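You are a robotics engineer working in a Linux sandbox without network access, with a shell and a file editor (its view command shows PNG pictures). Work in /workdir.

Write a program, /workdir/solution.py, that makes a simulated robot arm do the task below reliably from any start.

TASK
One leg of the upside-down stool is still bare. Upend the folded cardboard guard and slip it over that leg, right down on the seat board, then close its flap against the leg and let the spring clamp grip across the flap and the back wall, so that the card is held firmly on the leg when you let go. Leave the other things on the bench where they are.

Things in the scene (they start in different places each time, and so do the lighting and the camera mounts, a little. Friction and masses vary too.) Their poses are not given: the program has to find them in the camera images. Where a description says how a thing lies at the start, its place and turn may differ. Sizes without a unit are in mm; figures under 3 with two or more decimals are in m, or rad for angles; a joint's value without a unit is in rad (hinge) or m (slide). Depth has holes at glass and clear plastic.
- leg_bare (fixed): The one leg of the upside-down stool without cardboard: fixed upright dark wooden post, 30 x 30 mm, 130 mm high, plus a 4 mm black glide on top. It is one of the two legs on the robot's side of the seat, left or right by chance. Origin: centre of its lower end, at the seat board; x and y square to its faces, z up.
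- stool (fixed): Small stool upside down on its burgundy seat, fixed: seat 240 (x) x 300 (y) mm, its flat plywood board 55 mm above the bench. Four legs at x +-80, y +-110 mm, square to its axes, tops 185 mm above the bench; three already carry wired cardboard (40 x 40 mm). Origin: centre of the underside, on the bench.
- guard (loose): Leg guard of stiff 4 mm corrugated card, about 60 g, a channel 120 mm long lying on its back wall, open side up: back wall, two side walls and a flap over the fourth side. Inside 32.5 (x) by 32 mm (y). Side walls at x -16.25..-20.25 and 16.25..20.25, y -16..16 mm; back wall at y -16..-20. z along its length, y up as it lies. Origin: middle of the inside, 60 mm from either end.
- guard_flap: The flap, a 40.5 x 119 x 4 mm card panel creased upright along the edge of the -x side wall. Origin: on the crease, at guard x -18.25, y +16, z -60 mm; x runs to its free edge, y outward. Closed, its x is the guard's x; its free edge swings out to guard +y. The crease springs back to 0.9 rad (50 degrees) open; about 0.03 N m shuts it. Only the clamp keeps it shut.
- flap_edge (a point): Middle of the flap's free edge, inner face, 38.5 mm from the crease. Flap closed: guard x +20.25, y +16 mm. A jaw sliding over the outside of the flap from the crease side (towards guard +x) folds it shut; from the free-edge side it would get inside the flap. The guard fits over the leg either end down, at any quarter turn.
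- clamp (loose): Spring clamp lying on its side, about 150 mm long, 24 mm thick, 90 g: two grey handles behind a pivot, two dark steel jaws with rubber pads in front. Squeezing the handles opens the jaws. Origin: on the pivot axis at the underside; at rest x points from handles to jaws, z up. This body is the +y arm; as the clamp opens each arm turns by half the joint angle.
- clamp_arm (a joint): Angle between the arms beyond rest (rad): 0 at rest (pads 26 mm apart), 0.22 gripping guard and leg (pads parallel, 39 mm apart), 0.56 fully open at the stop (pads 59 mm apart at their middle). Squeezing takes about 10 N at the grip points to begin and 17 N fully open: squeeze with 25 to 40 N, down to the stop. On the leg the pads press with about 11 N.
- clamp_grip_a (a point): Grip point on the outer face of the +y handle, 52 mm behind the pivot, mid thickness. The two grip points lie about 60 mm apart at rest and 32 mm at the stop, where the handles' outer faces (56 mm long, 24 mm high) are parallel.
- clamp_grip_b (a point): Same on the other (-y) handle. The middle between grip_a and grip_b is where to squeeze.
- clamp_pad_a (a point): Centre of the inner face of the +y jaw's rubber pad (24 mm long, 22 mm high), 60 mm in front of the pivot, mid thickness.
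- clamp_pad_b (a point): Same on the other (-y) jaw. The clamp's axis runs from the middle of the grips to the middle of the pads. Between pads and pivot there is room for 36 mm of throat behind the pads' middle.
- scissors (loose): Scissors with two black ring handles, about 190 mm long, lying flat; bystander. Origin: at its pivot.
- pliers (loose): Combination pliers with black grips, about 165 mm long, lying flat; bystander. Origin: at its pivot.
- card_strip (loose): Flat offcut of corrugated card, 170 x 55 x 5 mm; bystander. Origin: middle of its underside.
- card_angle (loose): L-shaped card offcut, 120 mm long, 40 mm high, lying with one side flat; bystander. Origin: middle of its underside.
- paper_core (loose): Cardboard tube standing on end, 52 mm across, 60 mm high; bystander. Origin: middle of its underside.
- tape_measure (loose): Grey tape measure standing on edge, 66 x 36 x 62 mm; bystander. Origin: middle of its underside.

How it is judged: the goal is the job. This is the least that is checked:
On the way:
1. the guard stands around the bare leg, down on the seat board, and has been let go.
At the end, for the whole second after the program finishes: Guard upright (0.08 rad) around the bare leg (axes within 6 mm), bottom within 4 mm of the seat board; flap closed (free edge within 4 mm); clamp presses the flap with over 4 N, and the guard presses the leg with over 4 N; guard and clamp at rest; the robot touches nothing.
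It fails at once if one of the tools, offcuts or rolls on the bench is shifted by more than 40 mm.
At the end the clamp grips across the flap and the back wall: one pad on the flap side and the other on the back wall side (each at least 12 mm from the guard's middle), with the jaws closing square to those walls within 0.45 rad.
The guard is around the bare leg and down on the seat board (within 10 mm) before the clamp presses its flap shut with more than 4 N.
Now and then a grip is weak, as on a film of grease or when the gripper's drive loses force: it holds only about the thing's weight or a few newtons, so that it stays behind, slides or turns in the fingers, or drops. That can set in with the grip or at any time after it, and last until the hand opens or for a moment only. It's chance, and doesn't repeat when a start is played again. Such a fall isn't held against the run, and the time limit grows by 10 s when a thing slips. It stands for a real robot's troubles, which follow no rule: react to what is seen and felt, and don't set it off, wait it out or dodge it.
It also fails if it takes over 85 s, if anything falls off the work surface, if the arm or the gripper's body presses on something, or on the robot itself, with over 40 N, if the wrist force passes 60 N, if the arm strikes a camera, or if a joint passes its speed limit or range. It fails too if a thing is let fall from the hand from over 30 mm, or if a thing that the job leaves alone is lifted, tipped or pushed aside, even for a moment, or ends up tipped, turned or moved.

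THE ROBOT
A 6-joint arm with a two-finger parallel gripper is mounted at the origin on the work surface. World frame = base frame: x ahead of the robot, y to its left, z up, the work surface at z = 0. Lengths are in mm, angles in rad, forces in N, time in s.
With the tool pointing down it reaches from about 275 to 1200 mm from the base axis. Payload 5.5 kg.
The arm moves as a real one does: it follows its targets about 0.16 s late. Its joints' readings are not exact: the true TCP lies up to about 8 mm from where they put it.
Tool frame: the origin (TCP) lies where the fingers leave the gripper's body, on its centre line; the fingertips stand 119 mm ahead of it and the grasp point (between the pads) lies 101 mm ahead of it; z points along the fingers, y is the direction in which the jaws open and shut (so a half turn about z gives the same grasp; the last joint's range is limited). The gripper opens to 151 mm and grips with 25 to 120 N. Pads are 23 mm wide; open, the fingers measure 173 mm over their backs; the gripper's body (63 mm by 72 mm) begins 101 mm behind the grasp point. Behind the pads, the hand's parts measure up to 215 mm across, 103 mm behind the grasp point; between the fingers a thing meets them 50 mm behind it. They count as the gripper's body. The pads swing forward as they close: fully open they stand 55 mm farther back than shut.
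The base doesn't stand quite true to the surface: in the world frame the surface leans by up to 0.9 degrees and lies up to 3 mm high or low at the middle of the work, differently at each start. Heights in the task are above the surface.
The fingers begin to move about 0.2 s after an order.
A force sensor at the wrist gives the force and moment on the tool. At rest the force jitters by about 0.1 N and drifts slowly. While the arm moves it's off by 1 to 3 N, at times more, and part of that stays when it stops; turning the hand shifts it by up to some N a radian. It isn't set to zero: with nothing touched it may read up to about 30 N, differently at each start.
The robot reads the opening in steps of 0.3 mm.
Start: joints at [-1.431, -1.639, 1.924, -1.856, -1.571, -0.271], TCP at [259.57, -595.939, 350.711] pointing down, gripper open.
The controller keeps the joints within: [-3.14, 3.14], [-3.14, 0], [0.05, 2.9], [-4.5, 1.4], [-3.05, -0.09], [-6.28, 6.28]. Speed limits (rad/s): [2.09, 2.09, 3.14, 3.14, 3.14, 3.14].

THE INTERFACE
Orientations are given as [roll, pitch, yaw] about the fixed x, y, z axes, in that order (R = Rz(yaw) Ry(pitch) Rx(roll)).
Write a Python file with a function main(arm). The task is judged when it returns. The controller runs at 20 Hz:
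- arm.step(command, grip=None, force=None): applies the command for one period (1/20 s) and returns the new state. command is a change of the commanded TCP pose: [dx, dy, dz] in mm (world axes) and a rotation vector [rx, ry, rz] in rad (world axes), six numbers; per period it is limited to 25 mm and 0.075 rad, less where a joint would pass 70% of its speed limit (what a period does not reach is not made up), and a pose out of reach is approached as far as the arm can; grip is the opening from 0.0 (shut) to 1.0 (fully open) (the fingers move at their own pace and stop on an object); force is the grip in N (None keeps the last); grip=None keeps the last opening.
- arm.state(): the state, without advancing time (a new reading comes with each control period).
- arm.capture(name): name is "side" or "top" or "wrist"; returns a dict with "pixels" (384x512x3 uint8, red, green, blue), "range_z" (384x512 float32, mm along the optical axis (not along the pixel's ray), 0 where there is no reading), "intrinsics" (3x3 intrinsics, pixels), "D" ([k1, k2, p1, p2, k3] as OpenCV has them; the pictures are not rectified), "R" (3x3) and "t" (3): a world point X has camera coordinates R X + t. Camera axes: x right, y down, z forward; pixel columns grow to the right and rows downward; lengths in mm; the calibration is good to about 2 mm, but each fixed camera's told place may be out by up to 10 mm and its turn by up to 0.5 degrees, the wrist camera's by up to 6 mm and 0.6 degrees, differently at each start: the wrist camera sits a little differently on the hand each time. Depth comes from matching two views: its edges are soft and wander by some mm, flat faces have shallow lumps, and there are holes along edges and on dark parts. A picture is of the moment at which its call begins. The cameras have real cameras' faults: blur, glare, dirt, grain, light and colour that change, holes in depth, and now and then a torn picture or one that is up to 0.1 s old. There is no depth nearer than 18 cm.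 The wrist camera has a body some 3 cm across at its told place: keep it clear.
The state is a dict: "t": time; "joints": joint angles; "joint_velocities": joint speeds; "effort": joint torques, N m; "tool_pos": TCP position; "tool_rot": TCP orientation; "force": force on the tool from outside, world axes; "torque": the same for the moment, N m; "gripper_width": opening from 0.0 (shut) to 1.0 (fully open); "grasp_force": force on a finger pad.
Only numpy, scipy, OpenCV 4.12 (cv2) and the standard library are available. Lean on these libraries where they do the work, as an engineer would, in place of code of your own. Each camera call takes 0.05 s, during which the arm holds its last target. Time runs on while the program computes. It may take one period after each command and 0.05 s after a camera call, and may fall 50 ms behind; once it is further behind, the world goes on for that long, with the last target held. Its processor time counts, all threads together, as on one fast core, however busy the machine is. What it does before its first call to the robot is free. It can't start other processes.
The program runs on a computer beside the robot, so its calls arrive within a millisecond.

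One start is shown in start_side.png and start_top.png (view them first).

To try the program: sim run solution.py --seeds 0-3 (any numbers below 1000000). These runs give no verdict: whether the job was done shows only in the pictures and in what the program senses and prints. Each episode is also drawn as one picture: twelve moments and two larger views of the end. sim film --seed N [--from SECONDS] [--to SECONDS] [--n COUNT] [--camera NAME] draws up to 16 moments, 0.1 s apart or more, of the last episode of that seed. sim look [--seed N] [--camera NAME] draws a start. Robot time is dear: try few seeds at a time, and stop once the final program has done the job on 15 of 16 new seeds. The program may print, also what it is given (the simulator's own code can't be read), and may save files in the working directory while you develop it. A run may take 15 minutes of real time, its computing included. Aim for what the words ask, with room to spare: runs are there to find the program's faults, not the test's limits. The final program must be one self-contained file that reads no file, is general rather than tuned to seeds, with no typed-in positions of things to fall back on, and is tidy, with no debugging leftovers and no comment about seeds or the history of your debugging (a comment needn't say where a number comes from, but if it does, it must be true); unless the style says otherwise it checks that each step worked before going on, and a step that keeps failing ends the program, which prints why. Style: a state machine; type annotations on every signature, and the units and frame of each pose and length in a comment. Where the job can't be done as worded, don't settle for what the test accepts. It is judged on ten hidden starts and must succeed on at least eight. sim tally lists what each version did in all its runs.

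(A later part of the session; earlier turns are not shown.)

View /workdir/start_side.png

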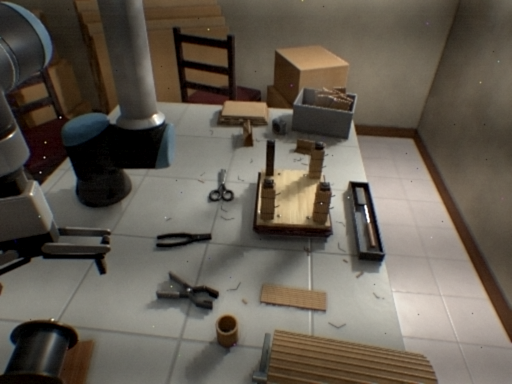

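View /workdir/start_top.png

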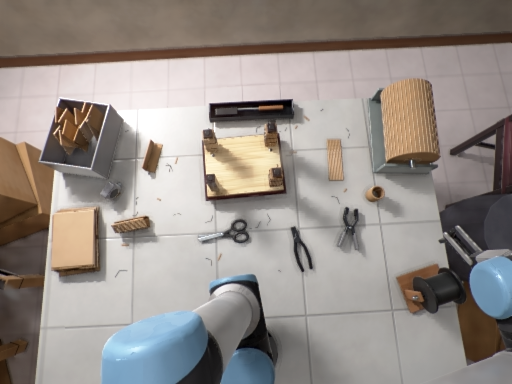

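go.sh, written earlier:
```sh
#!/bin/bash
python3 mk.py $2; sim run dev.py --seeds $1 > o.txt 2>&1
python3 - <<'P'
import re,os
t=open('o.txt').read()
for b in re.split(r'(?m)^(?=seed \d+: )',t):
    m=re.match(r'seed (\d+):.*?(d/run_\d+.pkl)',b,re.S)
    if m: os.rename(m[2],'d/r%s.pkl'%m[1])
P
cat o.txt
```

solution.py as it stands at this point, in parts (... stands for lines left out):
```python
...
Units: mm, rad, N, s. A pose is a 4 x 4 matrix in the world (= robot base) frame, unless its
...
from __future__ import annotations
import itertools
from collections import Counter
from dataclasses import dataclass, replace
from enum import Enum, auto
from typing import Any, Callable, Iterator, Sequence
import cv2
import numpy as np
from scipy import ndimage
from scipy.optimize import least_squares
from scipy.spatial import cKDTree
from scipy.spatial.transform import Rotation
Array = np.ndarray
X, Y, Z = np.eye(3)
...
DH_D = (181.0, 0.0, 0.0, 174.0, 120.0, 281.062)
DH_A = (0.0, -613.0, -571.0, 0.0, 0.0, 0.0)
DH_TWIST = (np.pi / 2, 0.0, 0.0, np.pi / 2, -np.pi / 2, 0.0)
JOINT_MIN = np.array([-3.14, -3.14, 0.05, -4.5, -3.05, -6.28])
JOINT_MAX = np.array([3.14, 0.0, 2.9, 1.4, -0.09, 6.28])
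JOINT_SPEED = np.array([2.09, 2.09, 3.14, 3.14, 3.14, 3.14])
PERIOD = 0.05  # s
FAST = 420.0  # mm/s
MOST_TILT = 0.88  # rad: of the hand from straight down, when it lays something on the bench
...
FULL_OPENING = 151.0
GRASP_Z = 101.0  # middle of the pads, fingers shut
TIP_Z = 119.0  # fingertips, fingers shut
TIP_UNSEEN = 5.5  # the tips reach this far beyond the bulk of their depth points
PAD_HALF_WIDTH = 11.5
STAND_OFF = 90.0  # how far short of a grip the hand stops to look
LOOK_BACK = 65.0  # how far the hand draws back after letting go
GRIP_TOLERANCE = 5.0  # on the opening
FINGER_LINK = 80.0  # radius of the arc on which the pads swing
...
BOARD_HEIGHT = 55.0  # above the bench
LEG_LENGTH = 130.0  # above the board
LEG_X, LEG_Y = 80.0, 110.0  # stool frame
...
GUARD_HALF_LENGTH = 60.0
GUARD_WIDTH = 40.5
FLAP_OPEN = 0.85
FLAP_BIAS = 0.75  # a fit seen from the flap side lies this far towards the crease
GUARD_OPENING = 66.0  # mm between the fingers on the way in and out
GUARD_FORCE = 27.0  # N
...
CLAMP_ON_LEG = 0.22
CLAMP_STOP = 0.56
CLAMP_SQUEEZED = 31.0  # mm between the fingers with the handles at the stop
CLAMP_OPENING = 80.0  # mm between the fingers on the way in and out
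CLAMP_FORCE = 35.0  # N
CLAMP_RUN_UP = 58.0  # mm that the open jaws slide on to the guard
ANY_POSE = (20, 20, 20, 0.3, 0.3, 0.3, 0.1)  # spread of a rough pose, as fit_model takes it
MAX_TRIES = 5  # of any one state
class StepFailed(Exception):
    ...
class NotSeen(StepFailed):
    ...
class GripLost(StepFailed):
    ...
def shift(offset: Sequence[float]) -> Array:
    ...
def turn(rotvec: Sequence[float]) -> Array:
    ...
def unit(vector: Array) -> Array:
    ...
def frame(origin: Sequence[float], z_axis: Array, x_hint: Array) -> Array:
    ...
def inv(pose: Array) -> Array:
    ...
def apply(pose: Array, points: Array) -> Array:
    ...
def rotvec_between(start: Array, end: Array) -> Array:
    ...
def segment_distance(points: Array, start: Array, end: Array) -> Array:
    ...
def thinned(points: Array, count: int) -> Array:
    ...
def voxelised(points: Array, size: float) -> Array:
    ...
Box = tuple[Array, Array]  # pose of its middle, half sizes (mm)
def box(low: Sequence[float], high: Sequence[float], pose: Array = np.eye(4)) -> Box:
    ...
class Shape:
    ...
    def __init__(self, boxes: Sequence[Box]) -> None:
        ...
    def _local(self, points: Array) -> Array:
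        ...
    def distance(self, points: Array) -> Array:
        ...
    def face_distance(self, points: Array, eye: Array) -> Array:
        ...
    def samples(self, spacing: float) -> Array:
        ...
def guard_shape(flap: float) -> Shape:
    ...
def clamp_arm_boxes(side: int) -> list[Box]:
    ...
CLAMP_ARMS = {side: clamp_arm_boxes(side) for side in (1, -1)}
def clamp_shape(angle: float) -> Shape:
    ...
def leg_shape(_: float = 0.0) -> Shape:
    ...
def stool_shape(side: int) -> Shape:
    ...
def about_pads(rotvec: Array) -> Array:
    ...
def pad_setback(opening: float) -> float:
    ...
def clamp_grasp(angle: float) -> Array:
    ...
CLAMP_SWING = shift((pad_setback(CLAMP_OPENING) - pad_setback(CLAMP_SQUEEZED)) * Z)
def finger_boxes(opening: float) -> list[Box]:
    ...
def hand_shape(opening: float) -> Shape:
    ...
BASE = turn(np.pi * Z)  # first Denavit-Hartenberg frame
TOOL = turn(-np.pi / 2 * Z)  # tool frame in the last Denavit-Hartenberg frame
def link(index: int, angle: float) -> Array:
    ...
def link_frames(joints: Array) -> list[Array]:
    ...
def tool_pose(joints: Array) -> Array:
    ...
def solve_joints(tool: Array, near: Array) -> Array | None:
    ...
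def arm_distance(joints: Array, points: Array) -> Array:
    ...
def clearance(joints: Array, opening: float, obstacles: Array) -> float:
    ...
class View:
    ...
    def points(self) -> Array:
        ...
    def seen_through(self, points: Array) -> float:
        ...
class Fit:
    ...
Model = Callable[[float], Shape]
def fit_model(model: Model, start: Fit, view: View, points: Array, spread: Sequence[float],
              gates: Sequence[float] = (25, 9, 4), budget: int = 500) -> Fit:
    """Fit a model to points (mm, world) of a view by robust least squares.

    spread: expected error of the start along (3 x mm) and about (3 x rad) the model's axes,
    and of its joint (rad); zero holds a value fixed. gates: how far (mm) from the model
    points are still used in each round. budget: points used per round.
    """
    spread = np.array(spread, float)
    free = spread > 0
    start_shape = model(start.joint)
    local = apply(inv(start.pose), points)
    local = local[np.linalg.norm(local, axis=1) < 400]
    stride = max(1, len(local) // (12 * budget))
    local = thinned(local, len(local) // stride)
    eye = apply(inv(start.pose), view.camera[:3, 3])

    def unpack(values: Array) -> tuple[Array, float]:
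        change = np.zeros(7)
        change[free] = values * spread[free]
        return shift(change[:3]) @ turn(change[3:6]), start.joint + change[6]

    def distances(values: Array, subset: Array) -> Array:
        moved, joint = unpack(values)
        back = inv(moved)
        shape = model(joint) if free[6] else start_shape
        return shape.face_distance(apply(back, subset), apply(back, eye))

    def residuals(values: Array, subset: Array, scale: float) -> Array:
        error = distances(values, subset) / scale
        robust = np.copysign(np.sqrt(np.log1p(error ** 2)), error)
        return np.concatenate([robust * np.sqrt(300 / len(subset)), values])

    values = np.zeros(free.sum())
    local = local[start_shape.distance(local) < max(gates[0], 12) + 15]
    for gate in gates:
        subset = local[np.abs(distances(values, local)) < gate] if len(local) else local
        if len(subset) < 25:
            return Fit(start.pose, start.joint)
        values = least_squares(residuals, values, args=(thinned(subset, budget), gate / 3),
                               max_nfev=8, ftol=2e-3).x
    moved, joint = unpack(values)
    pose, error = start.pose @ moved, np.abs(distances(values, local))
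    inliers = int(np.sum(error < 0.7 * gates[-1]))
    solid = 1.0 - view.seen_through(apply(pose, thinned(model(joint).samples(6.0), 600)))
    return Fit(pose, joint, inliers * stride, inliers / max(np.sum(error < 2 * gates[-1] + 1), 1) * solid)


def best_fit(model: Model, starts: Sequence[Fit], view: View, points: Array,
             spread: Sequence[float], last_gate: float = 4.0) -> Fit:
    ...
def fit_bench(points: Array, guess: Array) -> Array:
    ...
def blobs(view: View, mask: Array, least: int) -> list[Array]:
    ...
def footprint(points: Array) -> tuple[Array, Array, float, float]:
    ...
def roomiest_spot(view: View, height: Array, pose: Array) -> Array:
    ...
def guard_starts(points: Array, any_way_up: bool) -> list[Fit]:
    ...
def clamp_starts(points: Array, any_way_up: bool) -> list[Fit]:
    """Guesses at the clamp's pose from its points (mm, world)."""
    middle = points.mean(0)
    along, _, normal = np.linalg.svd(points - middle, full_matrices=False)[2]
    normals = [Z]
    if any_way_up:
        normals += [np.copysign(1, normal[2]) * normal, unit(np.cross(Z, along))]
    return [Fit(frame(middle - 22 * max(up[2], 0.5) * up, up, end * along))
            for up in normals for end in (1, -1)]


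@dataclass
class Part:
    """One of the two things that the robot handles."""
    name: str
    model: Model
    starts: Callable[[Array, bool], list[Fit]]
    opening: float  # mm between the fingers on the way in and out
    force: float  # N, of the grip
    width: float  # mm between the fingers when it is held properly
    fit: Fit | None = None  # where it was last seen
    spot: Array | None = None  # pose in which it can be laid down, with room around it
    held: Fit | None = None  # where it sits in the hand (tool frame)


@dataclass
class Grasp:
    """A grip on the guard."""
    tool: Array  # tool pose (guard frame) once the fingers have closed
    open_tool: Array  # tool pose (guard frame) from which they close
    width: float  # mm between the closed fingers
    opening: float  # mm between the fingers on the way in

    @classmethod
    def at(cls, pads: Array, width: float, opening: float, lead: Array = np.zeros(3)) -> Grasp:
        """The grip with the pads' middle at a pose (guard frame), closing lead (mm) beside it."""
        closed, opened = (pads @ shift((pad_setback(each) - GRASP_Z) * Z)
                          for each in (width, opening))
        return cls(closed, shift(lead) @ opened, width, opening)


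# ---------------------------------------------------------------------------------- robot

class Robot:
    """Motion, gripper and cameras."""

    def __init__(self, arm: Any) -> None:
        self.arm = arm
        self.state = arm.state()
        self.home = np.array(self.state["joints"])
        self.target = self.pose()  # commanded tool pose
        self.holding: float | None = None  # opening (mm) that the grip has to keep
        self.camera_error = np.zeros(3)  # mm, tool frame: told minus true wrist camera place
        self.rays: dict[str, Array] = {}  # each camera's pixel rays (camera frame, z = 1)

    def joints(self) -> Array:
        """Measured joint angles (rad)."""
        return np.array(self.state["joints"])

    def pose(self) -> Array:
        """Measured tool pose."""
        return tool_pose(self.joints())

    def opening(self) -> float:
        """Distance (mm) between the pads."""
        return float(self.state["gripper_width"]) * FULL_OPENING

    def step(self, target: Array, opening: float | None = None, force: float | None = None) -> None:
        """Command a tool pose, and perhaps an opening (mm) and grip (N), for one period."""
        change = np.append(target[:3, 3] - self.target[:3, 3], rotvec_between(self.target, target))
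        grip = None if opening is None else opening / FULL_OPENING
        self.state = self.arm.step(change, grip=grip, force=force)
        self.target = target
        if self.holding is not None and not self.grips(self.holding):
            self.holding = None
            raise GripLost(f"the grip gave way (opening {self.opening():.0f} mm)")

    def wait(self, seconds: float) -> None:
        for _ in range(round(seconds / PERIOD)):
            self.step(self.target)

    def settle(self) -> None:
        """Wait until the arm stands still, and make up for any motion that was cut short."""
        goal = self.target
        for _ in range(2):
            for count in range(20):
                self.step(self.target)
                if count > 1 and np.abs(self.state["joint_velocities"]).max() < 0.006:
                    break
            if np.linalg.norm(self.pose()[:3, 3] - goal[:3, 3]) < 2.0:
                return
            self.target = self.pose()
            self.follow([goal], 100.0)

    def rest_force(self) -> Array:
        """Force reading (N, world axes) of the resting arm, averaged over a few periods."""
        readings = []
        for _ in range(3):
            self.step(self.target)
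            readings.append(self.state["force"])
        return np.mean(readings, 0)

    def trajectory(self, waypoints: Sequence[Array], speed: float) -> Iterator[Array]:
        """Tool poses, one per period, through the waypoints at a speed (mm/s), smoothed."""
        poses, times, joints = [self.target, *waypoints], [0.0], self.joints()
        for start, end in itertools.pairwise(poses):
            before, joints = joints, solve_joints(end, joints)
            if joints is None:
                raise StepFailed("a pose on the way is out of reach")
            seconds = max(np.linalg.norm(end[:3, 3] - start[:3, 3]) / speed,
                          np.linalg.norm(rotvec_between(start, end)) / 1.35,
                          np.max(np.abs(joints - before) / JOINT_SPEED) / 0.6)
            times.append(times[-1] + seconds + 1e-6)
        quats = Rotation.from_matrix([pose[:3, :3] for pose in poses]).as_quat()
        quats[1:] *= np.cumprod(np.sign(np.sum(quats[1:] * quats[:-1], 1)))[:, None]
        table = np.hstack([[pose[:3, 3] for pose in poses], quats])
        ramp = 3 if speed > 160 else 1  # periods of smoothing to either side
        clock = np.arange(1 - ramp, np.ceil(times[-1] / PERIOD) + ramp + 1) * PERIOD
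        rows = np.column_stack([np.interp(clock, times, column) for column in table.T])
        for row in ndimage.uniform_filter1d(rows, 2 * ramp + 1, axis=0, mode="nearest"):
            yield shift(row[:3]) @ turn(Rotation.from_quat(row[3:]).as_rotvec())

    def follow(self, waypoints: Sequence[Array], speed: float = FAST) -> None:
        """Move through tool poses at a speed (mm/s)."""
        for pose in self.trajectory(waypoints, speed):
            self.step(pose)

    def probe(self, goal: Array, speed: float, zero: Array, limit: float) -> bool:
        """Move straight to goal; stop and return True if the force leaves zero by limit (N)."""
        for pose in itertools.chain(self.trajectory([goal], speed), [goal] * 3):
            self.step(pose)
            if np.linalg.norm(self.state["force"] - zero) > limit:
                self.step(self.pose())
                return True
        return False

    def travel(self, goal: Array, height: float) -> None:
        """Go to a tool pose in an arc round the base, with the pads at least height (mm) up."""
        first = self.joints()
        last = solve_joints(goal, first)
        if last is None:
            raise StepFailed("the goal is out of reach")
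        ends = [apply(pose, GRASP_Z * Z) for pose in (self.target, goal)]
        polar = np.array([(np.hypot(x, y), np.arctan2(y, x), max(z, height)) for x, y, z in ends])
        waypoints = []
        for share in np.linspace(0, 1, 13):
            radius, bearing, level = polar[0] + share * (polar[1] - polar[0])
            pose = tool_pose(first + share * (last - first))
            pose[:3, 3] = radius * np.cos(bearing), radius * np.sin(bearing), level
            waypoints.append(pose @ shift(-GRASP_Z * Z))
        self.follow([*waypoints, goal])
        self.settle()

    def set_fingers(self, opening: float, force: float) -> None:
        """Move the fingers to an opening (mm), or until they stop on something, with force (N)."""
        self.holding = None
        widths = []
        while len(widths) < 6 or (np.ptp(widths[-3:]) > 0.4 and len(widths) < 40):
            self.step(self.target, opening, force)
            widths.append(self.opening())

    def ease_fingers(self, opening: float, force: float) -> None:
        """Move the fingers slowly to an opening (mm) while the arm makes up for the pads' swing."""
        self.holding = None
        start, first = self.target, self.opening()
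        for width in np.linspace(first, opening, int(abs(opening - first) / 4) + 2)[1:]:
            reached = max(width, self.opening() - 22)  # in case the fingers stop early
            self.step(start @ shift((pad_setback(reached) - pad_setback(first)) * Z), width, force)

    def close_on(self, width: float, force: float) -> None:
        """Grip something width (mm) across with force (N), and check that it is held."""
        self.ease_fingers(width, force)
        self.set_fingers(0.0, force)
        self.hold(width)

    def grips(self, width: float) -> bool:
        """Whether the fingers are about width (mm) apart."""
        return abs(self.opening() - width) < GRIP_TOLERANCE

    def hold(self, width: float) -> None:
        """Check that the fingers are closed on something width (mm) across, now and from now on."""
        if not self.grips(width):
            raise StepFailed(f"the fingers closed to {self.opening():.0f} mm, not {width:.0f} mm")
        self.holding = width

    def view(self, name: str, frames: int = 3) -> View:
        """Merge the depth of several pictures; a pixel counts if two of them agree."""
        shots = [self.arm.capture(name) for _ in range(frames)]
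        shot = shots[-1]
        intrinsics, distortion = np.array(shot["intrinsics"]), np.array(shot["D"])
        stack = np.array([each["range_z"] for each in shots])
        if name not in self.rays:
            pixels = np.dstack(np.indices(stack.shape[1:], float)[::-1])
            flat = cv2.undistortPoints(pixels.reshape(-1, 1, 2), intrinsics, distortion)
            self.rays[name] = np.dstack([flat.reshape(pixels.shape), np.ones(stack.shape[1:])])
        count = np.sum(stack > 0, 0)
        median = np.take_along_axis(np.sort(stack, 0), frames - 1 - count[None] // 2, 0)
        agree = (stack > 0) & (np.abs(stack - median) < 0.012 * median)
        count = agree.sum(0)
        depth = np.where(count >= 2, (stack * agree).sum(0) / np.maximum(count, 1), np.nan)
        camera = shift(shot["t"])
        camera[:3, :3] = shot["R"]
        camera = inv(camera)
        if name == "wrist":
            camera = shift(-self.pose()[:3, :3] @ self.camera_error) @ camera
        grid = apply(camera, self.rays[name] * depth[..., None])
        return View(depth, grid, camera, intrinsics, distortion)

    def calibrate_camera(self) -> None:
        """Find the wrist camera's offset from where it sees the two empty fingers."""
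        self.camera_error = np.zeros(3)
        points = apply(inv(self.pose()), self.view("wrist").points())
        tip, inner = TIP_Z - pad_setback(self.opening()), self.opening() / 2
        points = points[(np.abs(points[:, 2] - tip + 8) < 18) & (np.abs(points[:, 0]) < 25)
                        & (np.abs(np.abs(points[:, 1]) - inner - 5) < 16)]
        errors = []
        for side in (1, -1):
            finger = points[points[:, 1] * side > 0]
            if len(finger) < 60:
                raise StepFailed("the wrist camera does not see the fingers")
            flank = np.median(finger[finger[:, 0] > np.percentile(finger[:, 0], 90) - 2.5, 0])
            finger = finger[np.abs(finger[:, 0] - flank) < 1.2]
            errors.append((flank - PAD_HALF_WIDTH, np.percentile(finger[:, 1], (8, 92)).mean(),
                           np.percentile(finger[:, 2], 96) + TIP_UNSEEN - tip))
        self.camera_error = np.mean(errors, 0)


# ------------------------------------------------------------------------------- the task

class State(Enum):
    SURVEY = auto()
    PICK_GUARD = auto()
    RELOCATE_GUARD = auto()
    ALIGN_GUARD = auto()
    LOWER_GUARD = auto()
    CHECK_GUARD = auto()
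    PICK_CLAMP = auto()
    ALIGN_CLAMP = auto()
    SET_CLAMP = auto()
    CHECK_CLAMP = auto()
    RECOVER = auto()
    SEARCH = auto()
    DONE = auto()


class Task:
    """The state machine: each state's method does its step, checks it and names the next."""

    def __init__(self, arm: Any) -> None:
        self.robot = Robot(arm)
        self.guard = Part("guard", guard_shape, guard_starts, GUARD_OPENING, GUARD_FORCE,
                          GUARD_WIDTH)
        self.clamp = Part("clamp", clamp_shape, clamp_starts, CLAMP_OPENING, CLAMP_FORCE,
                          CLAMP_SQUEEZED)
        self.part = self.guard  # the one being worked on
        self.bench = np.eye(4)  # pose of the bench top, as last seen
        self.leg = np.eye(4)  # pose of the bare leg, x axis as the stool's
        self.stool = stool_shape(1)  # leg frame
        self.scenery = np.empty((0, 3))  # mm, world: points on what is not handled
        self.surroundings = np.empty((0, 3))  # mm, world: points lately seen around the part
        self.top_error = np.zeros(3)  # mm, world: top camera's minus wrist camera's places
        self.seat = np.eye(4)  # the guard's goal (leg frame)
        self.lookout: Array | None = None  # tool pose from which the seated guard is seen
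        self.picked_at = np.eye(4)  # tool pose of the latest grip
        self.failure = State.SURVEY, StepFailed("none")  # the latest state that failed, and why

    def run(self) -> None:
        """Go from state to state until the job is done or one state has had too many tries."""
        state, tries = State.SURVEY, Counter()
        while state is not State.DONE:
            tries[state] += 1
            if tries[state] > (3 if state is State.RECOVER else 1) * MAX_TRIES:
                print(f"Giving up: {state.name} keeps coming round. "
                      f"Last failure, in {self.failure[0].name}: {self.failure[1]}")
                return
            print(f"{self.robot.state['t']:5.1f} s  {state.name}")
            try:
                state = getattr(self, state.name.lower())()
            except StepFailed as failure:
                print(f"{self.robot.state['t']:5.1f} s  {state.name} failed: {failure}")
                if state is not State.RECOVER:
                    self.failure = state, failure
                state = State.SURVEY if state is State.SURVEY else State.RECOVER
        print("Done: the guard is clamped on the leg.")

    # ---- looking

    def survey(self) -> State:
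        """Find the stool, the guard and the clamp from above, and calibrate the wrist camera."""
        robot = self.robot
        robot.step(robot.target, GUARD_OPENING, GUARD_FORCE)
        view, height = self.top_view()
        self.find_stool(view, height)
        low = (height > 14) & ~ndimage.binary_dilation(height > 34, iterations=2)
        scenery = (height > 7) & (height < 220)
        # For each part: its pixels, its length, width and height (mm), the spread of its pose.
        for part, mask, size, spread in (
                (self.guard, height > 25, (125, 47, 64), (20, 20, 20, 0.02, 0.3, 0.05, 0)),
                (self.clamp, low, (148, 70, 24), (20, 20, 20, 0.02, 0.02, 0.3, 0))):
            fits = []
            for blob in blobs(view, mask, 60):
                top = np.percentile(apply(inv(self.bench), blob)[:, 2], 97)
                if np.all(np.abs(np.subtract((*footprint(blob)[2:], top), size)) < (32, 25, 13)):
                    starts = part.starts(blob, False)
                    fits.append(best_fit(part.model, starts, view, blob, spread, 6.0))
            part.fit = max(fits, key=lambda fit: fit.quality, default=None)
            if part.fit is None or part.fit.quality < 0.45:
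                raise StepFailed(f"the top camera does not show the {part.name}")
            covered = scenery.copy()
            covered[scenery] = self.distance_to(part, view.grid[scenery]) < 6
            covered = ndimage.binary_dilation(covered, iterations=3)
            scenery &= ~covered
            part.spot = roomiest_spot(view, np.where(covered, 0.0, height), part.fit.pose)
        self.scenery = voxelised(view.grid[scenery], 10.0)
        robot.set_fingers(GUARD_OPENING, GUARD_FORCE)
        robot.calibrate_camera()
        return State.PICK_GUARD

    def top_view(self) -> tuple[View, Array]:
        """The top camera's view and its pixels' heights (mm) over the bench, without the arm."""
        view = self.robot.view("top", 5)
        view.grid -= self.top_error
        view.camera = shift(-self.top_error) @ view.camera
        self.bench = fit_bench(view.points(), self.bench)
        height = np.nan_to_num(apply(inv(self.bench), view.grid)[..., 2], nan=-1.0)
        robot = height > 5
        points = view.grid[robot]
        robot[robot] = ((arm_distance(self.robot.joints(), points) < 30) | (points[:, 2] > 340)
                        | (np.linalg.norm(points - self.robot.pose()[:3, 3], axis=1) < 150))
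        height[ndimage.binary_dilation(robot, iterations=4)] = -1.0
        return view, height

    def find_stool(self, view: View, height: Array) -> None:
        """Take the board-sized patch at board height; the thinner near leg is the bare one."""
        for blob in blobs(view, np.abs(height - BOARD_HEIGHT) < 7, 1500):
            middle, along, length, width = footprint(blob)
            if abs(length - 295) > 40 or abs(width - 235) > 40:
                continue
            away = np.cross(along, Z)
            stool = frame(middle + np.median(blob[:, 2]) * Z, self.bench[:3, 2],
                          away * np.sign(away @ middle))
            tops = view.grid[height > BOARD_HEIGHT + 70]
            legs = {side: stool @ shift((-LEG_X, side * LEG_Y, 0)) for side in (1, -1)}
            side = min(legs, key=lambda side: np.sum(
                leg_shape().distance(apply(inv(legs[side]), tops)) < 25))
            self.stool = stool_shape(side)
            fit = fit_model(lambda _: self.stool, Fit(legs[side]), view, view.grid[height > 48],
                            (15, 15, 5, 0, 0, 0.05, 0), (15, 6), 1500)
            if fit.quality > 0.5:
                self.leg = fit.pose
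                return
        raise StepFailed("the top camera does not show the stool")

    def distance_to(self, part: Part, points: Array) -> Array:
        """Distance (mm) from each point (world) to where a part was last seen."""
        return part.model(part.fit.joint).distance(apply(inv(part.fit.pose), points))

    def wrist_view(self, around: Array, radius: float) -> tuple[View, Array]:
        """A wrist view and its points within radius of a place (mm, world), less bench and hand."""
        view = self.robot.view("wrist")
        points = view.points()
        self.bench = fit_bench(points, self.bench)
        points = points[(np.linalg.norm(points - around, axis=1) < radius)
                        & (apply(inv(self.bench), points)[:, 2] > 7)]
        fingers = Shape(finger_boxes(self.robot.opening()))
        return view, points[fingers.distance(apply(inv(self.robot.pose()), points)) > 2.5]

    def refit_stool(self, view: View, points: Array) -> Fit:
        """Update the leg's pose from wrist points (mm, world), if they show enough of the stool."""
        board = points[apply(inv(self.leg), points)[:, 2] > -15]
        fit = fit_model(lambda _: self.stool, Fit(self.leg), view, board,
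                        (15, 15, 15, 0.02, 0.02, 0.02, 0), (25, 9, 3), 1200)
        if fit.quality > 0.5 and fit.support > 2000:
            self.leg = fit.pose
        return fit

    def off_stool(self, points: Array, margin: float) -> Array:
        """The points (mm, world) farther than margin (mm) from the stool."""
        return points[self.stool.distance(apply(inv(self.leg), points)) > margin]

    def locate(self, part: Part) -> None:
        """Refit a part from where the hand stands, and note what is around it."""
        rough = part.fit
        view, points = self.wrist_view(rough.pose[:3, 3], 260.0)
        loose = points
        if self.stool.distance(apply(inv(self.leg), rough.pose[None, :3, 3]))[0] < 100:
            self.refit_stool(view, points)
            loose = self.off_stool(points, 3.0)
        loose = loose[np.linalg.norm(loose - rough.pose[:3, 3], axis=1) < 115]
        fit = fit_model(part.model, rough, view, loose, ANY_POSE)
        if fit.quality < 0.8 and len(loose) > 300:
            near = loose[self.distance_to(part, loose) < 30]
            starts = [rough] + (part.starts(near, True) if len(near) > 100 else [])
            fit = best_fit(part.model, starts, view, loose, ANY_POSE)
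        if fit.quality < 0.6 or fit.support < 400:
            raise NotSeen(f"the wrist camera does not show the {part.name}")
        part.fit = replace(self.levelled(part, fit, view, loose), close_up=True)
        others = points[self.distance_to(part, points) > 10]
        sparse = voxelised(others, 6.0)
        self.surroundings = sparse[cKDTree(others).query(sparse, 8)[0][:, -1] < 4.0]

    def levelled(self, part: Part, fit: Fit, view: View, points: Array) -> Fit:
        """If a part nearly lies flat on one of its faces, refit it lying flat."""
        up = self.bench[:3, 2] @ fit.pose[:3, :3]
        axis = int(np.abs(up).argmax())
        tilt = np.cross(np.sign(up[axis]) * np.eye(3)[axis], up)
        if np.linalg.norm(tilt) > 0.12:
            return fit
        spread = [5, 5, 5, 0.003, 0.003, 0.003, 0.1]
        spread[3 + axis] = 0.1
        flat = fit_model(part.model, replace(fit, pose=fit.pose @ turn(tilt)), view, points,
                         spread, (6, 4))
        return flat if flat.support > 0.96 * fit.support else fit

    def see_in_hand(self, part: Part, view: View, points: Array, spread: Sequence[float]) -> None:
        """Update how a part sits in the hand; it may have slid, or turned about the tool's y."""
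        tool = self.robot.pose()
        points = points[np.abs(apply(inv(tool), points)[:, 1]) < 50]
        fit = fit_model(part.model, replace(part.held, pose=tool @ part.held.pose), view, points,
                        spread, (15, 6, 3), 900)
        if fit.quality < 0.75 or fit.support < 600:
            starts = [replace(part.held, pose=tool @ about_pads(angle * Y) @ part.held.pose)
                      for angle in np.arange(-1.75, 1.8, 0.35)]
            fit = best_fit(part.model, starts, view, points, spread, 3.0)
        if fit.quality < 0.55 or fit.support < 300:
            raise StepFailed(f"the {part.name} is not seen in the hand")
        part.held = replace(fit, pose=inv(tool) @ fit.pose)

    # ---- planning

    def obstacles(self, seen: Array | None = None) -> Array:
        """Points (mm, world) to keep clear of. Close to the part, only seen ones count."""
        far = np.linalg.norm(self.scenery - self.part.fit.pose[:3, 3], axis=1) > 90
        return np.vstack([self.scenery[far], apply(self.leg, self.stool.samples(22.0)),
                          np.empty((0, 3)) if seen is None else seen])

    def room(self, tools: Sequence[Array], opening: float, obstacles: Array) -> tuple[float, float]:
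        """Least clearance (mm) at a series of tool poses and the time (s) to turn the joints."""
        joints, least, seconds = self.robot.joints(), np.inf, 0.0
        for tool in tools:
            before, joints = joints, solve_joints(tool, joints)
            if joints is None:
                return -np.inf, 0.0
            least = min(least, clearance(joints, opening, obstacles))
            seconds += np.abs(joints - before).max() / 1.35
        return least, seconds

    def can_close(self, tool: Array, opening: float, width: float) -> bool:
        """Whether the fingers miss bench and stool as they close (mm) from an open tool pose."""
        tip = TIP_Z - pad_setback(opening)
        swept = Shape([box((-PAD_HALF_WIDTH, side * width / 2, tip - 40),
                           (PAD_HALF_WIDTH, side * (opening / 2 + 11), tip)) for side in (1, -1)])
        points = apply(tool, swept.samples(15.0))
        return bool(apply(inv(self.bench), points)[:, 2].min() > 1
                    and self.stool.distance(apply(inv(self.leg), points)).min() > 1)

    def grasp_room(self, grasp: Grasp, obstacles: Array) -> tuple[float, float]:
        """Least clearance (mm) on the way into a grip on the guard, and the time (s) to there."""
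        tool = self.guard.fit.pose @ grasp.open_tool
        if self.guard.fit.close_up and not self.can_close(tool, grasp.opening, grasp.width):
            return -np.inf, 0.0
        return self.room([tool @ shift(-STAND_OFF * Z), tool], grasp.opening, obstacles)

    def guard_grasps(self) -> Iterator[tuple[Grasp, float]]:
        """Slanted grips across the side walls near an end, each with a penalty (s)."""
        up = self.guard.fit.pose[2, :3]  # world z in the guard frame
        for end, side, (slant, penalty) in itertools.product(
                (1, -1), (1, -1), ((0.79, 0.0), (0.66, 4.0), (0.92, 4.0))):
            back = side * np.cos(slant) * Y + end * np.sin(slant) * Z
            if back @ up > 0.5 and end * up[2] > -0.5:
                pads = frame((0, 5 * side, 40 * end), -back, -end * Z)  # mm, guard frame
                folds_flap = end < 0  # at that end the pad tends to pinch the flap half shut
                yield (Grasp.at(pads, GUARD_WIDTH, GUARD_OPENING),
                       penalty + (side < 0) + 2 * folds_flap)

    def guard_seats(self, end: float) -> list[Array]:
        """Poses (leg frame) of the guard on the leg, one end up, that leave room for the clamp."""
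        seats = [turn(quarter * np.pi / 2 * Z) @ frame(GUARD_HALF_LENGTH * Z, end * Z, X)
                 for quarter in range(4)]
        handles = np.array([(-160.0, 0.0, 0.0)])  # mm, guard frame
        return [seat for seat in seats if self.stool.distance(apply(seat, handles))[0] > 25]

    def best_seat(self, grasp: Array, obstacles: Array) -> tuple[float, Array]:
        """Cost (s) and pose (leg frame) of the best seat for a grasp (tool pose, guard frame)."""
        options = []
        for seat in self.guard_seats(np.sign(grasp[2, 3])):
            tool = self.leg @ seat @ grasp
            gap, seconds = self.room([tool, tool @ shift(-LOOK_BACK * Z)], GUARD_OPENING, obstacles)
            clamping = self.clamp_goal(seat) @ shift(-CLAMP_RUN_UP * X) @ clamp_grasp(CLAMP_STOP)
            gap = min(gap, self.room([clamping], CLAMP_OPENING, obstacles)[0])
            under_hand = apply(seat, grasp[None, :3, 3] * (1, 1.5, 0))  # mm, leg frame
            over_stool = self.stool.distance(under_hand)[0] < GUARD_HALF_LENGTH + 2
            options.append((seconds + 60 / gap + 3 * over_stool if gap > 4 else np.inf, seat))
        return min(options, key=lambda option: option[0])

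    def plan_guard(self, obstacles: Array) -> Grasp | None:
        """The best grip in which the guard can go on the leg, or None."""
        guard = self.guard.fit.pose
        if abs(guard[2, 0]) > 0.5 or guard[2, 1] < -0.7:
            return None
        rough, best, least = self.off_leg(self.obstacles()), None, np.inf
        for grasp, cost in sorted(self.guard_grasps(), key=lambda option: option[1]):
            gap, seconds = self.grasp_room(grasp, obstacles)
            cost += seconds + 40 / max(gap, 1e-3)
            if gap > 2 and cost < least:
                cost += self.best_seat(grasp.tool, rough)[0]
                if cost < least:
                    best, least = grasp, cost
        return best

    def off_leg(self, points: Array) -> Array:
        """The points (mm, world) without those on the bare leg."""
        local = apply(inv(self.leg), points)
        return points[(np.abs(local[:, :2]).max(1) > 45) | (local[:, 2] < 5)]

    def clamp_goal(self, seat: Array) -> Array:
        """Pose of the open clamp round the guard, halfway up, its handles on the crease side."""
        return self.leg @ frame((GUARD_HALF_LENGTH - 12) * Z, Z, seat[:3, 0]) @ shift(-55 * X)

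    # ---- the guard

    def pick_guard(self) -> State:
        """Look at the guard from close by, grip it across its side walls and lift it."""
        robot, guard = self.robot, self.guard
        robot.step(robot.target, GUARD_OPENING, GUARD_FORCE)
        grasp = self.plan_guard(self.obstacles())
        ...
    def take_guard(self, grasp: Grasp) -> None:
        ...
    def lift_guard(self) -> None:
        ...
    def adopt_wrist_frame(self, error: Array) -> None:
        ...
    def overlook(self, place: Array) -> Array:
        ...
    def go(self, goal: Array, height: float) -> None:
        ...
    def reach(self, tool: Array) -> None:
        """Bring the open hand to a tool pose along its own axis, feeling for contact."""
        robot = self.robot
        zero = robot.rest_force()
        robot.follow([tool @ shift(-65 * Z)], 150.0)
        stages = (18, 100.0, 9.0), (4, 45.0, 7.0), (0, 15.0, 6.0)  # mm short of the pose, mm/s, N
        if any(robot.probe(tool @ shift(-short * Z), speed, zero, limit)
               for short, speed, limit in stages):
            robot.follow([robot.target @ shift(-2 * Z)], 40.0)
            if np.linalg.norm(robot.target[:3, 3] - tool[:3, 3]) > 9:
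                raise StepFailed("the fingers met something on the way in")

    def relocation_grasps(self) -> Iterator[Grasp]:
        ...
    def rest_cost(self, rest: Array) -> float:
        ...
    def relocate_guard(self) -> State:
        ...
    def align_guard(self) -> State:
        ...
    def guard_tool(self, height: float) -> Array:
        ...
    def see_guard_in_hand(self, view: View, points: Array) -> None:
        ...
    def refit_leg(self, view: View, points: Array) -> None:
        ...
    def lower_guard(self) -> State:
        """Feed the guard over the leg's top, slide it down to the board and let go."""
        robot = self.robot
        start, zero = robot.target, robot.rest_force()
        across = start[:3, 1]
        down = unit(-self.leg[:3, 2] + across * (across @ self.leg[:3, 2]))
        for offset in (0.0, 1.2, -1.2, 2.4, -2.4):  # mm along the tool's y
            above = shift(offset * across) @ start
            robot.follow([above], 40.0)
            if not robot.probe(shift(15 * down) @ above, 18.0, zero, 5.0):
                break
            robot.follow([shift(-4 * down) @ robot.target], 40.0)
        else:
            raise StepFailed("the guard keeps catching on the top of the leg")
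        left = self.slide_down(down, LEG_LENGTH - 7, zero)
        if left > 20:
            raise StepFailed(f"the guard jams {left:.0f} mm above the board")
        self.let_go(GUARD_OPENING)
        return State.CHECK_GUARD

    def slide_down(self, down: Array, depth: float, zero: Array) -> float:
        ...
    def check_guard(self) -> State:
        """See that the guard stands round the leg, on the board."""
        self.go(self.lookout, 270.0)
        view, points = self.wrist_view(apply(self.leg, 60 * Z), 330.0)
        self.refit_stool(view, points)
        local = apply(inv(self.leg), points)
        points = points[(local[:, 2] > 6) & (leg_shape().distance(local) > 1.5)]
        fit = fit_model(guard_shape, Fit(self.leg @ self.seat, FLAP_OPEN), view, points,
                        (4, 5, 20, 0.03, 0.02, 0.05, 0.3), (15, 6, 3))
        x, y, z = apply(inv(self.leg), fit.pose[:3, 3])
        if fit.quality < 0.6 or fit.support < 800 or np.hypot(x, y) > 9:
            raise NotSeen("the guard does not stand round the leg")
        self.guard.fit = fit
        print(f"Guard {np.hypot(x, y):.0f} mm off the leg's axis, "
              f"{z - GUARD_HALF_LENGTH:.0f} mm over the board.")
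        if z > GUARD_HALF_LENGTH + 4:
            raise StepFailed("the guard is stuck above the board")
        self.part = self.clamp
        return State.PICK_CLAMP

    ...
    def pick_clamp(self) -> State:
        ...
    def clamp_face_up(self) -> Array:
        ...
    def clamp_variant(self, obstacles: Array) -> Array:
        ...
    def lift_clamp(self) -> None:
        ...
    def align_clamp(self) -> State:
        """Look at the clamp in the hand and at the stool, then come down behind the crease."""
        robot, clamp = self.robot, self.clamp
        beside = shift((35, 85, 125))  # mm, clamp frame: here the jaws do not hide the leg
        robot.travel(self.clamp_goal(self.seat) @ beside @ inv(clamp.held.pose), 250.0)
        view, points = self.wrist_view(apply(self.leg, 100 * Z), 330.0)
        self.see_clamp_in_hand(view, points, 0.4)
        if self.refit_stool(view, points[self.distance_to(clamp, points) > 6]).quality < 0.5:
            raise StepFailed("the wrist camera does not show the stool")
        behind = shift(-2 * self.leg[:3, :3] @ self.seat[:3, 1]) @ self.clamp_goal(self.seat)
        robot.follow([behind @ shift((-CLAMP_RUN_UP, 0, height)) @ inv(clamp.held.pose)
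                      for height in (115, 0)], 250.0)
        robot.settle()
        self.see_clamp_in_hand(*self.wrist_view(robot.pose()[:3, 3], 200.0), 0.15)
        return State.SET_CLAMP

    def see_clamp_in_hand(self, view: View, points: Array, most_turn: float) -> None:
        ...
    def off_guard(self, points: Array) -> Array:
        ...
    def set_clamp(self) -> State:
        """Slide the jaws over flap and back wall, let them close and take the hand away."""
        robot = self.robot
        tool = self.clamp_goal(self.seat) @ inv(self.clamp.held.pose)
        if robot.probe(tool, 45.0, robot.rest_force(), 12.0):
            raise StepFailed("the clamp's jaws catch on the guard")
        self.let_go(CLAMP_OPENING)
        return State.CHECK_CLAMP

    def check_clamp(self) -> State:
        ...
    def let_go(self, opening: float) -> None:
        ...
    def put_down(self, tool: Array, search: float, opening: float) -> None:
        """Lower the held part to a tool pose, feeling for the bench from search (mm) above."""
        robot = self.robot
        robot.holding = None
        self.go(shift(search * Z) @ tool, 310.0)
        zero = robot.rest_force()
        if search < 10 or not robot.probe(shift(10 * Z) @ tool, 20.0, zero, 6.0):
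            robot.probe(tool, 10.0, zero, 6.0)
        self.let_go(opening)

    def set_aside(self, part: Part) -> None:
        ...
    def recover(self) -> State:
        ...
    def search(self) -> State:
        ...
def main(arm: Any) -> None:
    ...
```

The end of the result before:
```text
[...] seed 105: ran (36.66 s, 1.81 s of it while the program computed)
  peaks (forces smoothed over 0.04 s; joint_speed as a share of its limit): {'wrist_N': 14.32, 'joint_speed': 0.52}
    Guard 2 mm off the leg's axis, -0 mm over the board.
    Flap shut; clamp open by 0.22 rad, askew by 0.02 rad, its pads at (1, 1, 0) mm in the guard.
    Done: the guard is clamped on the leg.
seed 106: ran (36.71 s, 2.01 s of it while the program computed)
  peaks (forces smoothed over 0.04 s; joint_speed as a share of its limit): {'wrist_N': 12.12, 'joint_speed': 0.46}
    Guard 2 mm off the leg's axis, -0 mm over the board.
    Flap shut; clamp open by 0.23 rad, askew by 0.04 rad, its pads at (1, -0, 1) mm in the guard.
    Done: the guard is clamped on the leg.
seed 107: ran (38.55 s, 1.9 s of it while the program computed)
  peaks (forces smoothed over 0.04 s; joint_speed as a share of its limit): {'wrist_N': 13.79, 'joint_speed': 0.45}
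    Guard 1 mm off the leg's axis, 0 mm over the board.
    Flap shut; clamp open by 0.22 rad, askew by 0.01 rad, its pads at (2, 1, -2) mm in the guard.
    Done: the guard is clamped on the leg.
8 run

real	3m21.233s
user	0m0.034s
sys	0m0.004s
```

```bash
cd /workdir; grep -A28 "^seed 100:" f1.txt | head -30;  grep -A16 "^seed 101:" f1.txt; sim film --seed 100 --from 10 --to 20 --n 12 --camera wrist; sim film --seed 101 --from 12 --to 27 --n 12 --camera wrist
```

```text
seed 100: ran (58.24 s, 3.44 s of it while the program computed)
  peaks (forces smoothed over 0.04 s; joint_speed as a share of its limit): {'wrist_N': 12.83, 'joint_speed': 0.57}
  printed:
      0.0 s  SURVEY
      1.1 s  PICK_GUARD
      7.3 s  ALIGN_GUARD
     12.6 s  LOWER_GUARD
     18.2 s  CHECK_GUARD
     19.0 s  CHECK_GUARD failed: the guard does not stand round the leg
     19.0 s  RECOVER
     19.8 s  SEARCH
     23.0 s  PICK_GUARD
     31.7 s  ALIGN_GUARD
     35.5 s  LOWER_GUARD
     41.2 s  CHECK_GUARD
    Guard 1 mm off the leg's axis, -1 mm over the board.
     41.8 s  PICK_CLAMP
     48.4 s  ALIGN_CLAMP
     52.2 s  SET_CLAMP
     55.6 s  CHECK_CLAMP
    Flap shut; clamp open by 0.23 rad, askew by 0.02 rad, its pads at (3, 1, 0) mm in the guard.
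    Done: the guard is clamped on the leg.
seed 101: ran (44.11 s, 2.01 s of it while the program computed)
  peaks (forces smoothed over 0.04 s; joint_speed as a share of its limit): {'wrist_N': 12.97, 'joint_speed': 0.43}
  printed:
      0.0 s  SURVEY
      1.0 s  PICK_GUARD
     12.7 s  ALIGN_GUARD
     17.5 s  LOWER_GUARD
seed 101: ran (44.11 s, 2.01 s of it while the program computed)
  peaks (forces smoothed over 0.04 s; joint_speed as a share of its limit): {'wrist_N': 12.97, 'joint_speed': 0.43}
  printed:
      0.0 s  SURVEY
      1.0 s  PICK_GUARD
     12.7 s  ALIGN_GUARD
     17.5 s  LOWER_GUARD
     24.2 s  CHECK_GUARD
    Guard 8 mm off the leg's axis, -0 mm over the board.
     24.7 s  PICK_CLAMP
     34.0 s  ALIGN_CLAMP
     38.0 s  SET_CLAMP
     41.4 s  CHECK_CLAMP
    Flap shut; clamp open by 0.22 rad, askew by 0.00 rad, its pads at (1, 0, 1) mm in the guard.
    Done: the guard is clamped on the leg.
seed 102: ran (37.28 s, 1.82 s of it while the program computed)
  peaks (forces smoothed over 0.04 s; joint_speed as a share of its limit): {'wrist_N': 15.0, 'joint_speed': 0.51}
picture: /workdir/pics/part_2_100.png
picture: /workdir/pics/part_3_101.png
```

View /workdir/pics/part_2_100.png

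View /workdir/pics/part_3_101.png

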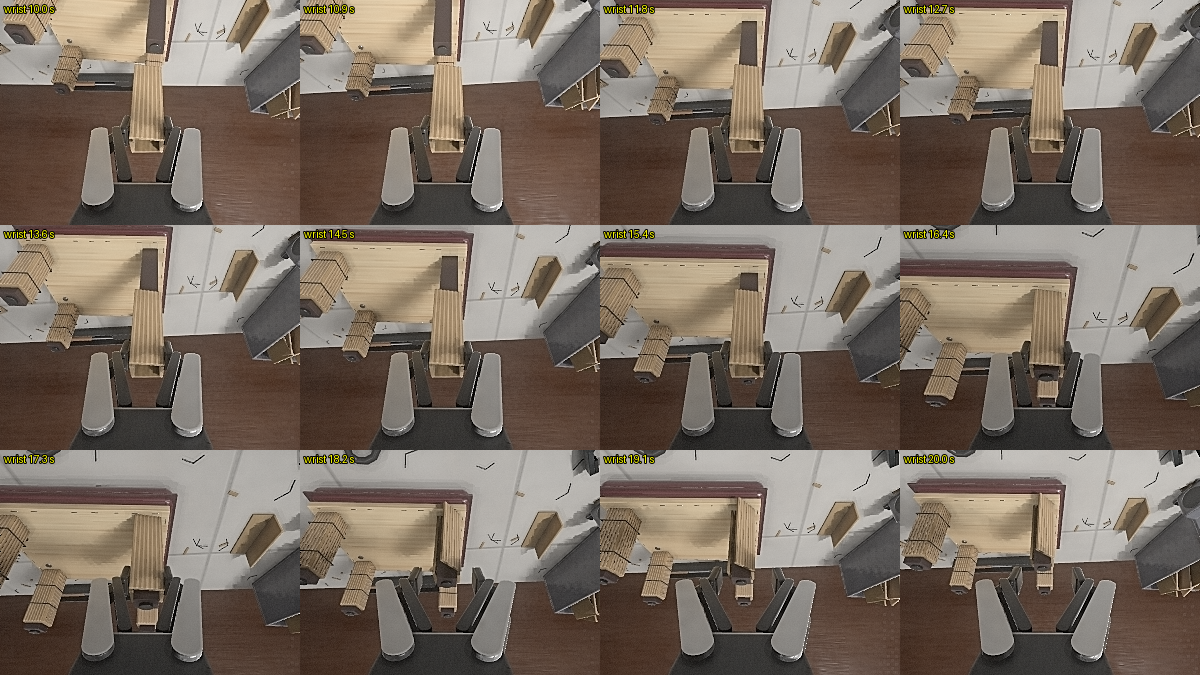

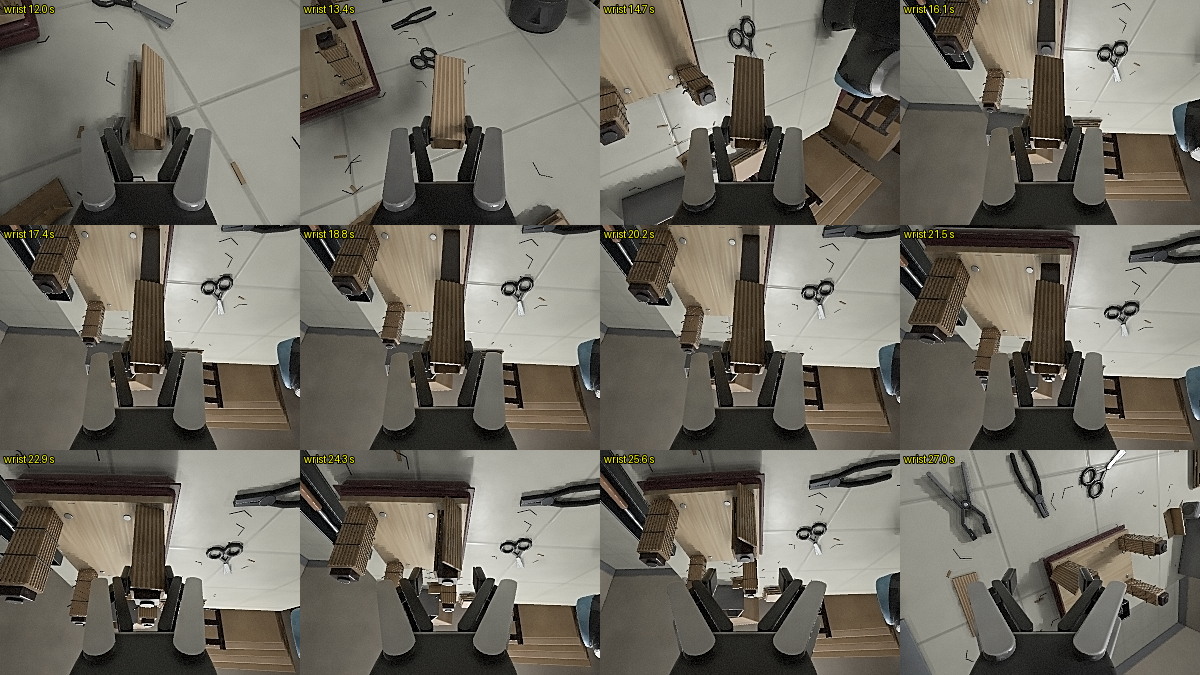

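```bash
cd /workdir; python3 - <<'E'
s=open('solution.py').read()
def rep(a,b):
    global s
    assert a in s,a
    s=s.replace(a,b)
rep("    return Fit(pose, joint, inliers * stride, inliers / max(np.sum(error < 2 * gates[-1] + 1), 1) * solid)\n",
"    explained = inliers / max(np.sum(error < 2 * gates[-1] + 1), 1)\n    return Fit(pose, joint, inliers * stride, explained * solid)\n")
rep('''            raise StepFailed(f"the guard jams {left:.0f} mm above the board")
''','''            raise StepFailed(f"the guard jams {left:.0f} mm above the board")
        for width in robot.opening() + np.arange(-0.5, 3.5, 0.25):  # mm: a pinched flap must not snap
            robot.step(robot.target, width)
''')
rep("  # mm: a pinched flap must not snap","  # mm; lest the flap snap open")
rep('''        behind = shift(-2 * self.leg[:3, :3] @ self.seat[:3, 1]) @ self.clamp_goal(self.seat)
        robot.follow([behind @ shift((-CLAMP_RUN_UP, 0, height)) @ inv(clamp.held.pose)
''','''        behind = self.clamp_entry()
        robot.follow([behind @ shift((-CLAMP_RUN_UP, 0, height)) @ inv(clamp.held.pose)
''')
rep('''    # ---- the guard
''','''    def clamp_entry(self) -> Array:
        """The clamp's goal, moved to the back wall's side so that the jaw passes that wall."""
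        aside = min(self.guard_play, 0.0) - 1.0  # mm along the guard's y
        return shift(aside * self.leg[:3, :3] @ self.seat[:3, 1]) @ self.clamp_goal(self.seat)

    # ---- the guard
''')
rep('''        tool = self.clamp_goal(self.seat) @ inv(self.clamp.held.pose)
        if robot.probe(tool, 45.0, robot.rest_force(), 12.0):
            raise StepFailed("the clamp's jaws catch on the guard")
''','''        zero = robot.rest_force()
        for pose in (self.clamp_entry() @ shift(-15 * X), self.clamp_goal(self.seat)):
            if robot.probe(pose @ inv(self.clamp.held.pose), 45.0, zero, 12.0):
                raise StepFailed("the clamp's jaws catch on the guard")
''')
rep('''        self.lookout: Array''','''        self.guard_play = 0.0  # mm that the guard stands off its goal, along its own y
        self.lookout: Array''')
rep("fit.support < 800 or np.hypot(x, y) > 9:","fit.support < 800 or np.hypot(x, y) > 10:")
rep('''        self.part = self.clamp
        return State.PICK_CLAMP''','''        self.guard_play = apply(inv(self.leg @ self.seat), fit.pose[:3, 3])[1]
        self.part = self.clamp
        return State.PICK_CLAMP''')
open('solution.py','w').write(s)
E
cat > why.py <<'E'
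def setup(T):
    gr=T.grasp_room
    def f(g,ob):
        r=gr(g,ob)
        if T.guard.fit.close_up and r[0]<=2:
            tool=T.guard.fit.pose@g.open_tool; l=apply(inv(tool),ob); d=hand_shape(66).distance(l); d2=hand_shape(66).distance(l+STAND_OFF*Z)
            print('   reject',g.tool[:3,2],r[0],T.can_close(tool,66,40.5),d.min(),l[d.argmin()],d2.min(),l[d2.argmin()],ob[d.argmin()], 'h',apply(inv(T.bench),T.guard.fit.pose[:3,3])[2])
        return r
    T.grasp_room=f
E
./go.sh 100-101 why.py | grep -v "fit <\|fit leg\|fit clamp"
```

```text
seed 100: ran (39.77 s, 1.47 s of it while the program computed)
  peaks (forces smoothed over 0.04 s; joint_speed as a share of its limit): {'wrist_N': 12.57, 'joint_speed': 0.49}
  printed:
      0.0 s  SURVEY
      0.9 s  PICK_GUARD
          fit guard_shape d [  3.88  -2.84 -19.78] deg [ 1.71 -2.94  3.31] j 0.80 n 4006 q 0.99
          fit guard_shape d [-0.25 -0.02 -0.07] deg [0.02 0.07 0.11] j 0.84 n 4001 q 0.99
      6.9 s  ALIGN_GUARD
          fit guard_shape d [-0.87 -0.89 -0.36] deg [ 0.36 -1.06  0.21] j 0.25 n 8277 q 1.00
          fit guard_shape d [-0.07  0.04  1.95] deg [ 0.06 -0.27  0.21] j 0.24 n 8318 q 1.00
     11.9 s  LOWER_GUARD
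     19.6 s  CHECK_GUARD
          fit guard_shape d [ 1.22 -3.65  0.8 ] deg [-0.06  0.01 -0.48] j 0.83 n 4088 q 1.00
    Guard 4 mm off the leg's axis, -1 mm over the board.
     20.1 s  PICK_CLAMP
     28.6 s  ALIGN_CLAMP
     33.4 s  SET_CLAMP
     37.0 s  CHECK_CLAMP
    Flap shut; clamp open by 0.23 rad, askew by 0.04 rad, its pads at (4, -1, 0) mm in the guard.
    Done: the guard is clamped on the leg.
    cam [-3.54  0.7  -0.44] top [  3.73 -19.77   3.36] t 37.9917
    d/run_1799220238567.pkl
seed 101: ran (43.88 s, 1.83 s of it while the program computed)
  peaks (forces smoothed over 0.04 s; joint_speed as a share of its limit): {'wrist_N': 13.21, 'joint_speed': 0.43}
  printed:
      0.0 s  SURVEY
      0.9 s  PICK_GUARD
          fit guard_shape d [-5.08  0.33  4.74] deg [-0.11 -0.21  5.7 ] j 0.80 n 3407 q 0.99
          fit guard_shape d [-0.24  0.07  0.14] deg [-0.07 -0.03  0.13] j 0.84 n 3398 q 0.99
       reject [ 0.   -0.7  -0.71] -inf True 54.928729171448474 [-77.63 -76.11  44.  ] 76.76504910804735 [-77.63 -76.11  44.  ] [338.63 235.02  -5.62] h 19.133778463330916
       reject [ 0.   -0.7  -0.71] -inf True 54.928729171448474 [-77.63 -76.11  44.  ] 76.76504910804735 [-77.63 -76.11  44.  ] [338.63 235.02  -5.62] h 19.133778463330916
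       reject [ 0.   -0.61 -0.8 ] -inf True 44.37702231151308 [-70.51 -76.11  34.36] 68.32406816981161 [-70.51 -76.11  34.36] [338.63 235.02  -5.62] h 19.133778463330916
          fit guard_shape d [3.85 0.97 2.09] deg [0.13 0.05 2.23] j 0.82 n 3746 q 0.99
          fit guard_shape d [-0.35  0.03  0.02] deg [0.04 0.11 0.14] j 0.84 n 3744 q 0.99
     12.4 s  ALIGN_GUARD
          fit guard_shape d [-0.92 -8.32 -1.79] deg [ 7.27 -0.4  -0.01] j 0.15 n 7393 q 1.00
          fit guard_shape d [-0.39 -0.08  2.29] deg [ 0.08 -0.15 -0.01] j 0.15 n 7384 q 1.00
     17.1 s  LOWER_GUARD
     23.5 s  CHECK_GUARD
          fit guard_shape d [ 0.73 -0.78  0.27] deg [ 0.2  -0.   -0.64] j 0.84 n 4089 q 1.00
    Guard 1 mm off the leg's axis, -0 mm over the board.
     24.1 s  PICK_CLAMP
     33.5 s  ALIGN_CLAMP
     37.6 s  SET_CLAMP
     41.3 s  CHECK_CLAMP
    Flap shut; clamp open by 0.23 rad, askew by 0.01 rad, its pads at (3, 1, 1) mm in the guard.
    Done: the guard is clamped on the leg.
    cam [-2.96  1.28 -0.77] top [ 6.75  2.56 -0.61] t 42.2167
    d/run_1799220239323.pkl
seed 100 drawn, picture: /workdir/pics/film_84_100.png
seed 101 drawn, picture: /workdir/pics/film_84_101.png
2 run
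```

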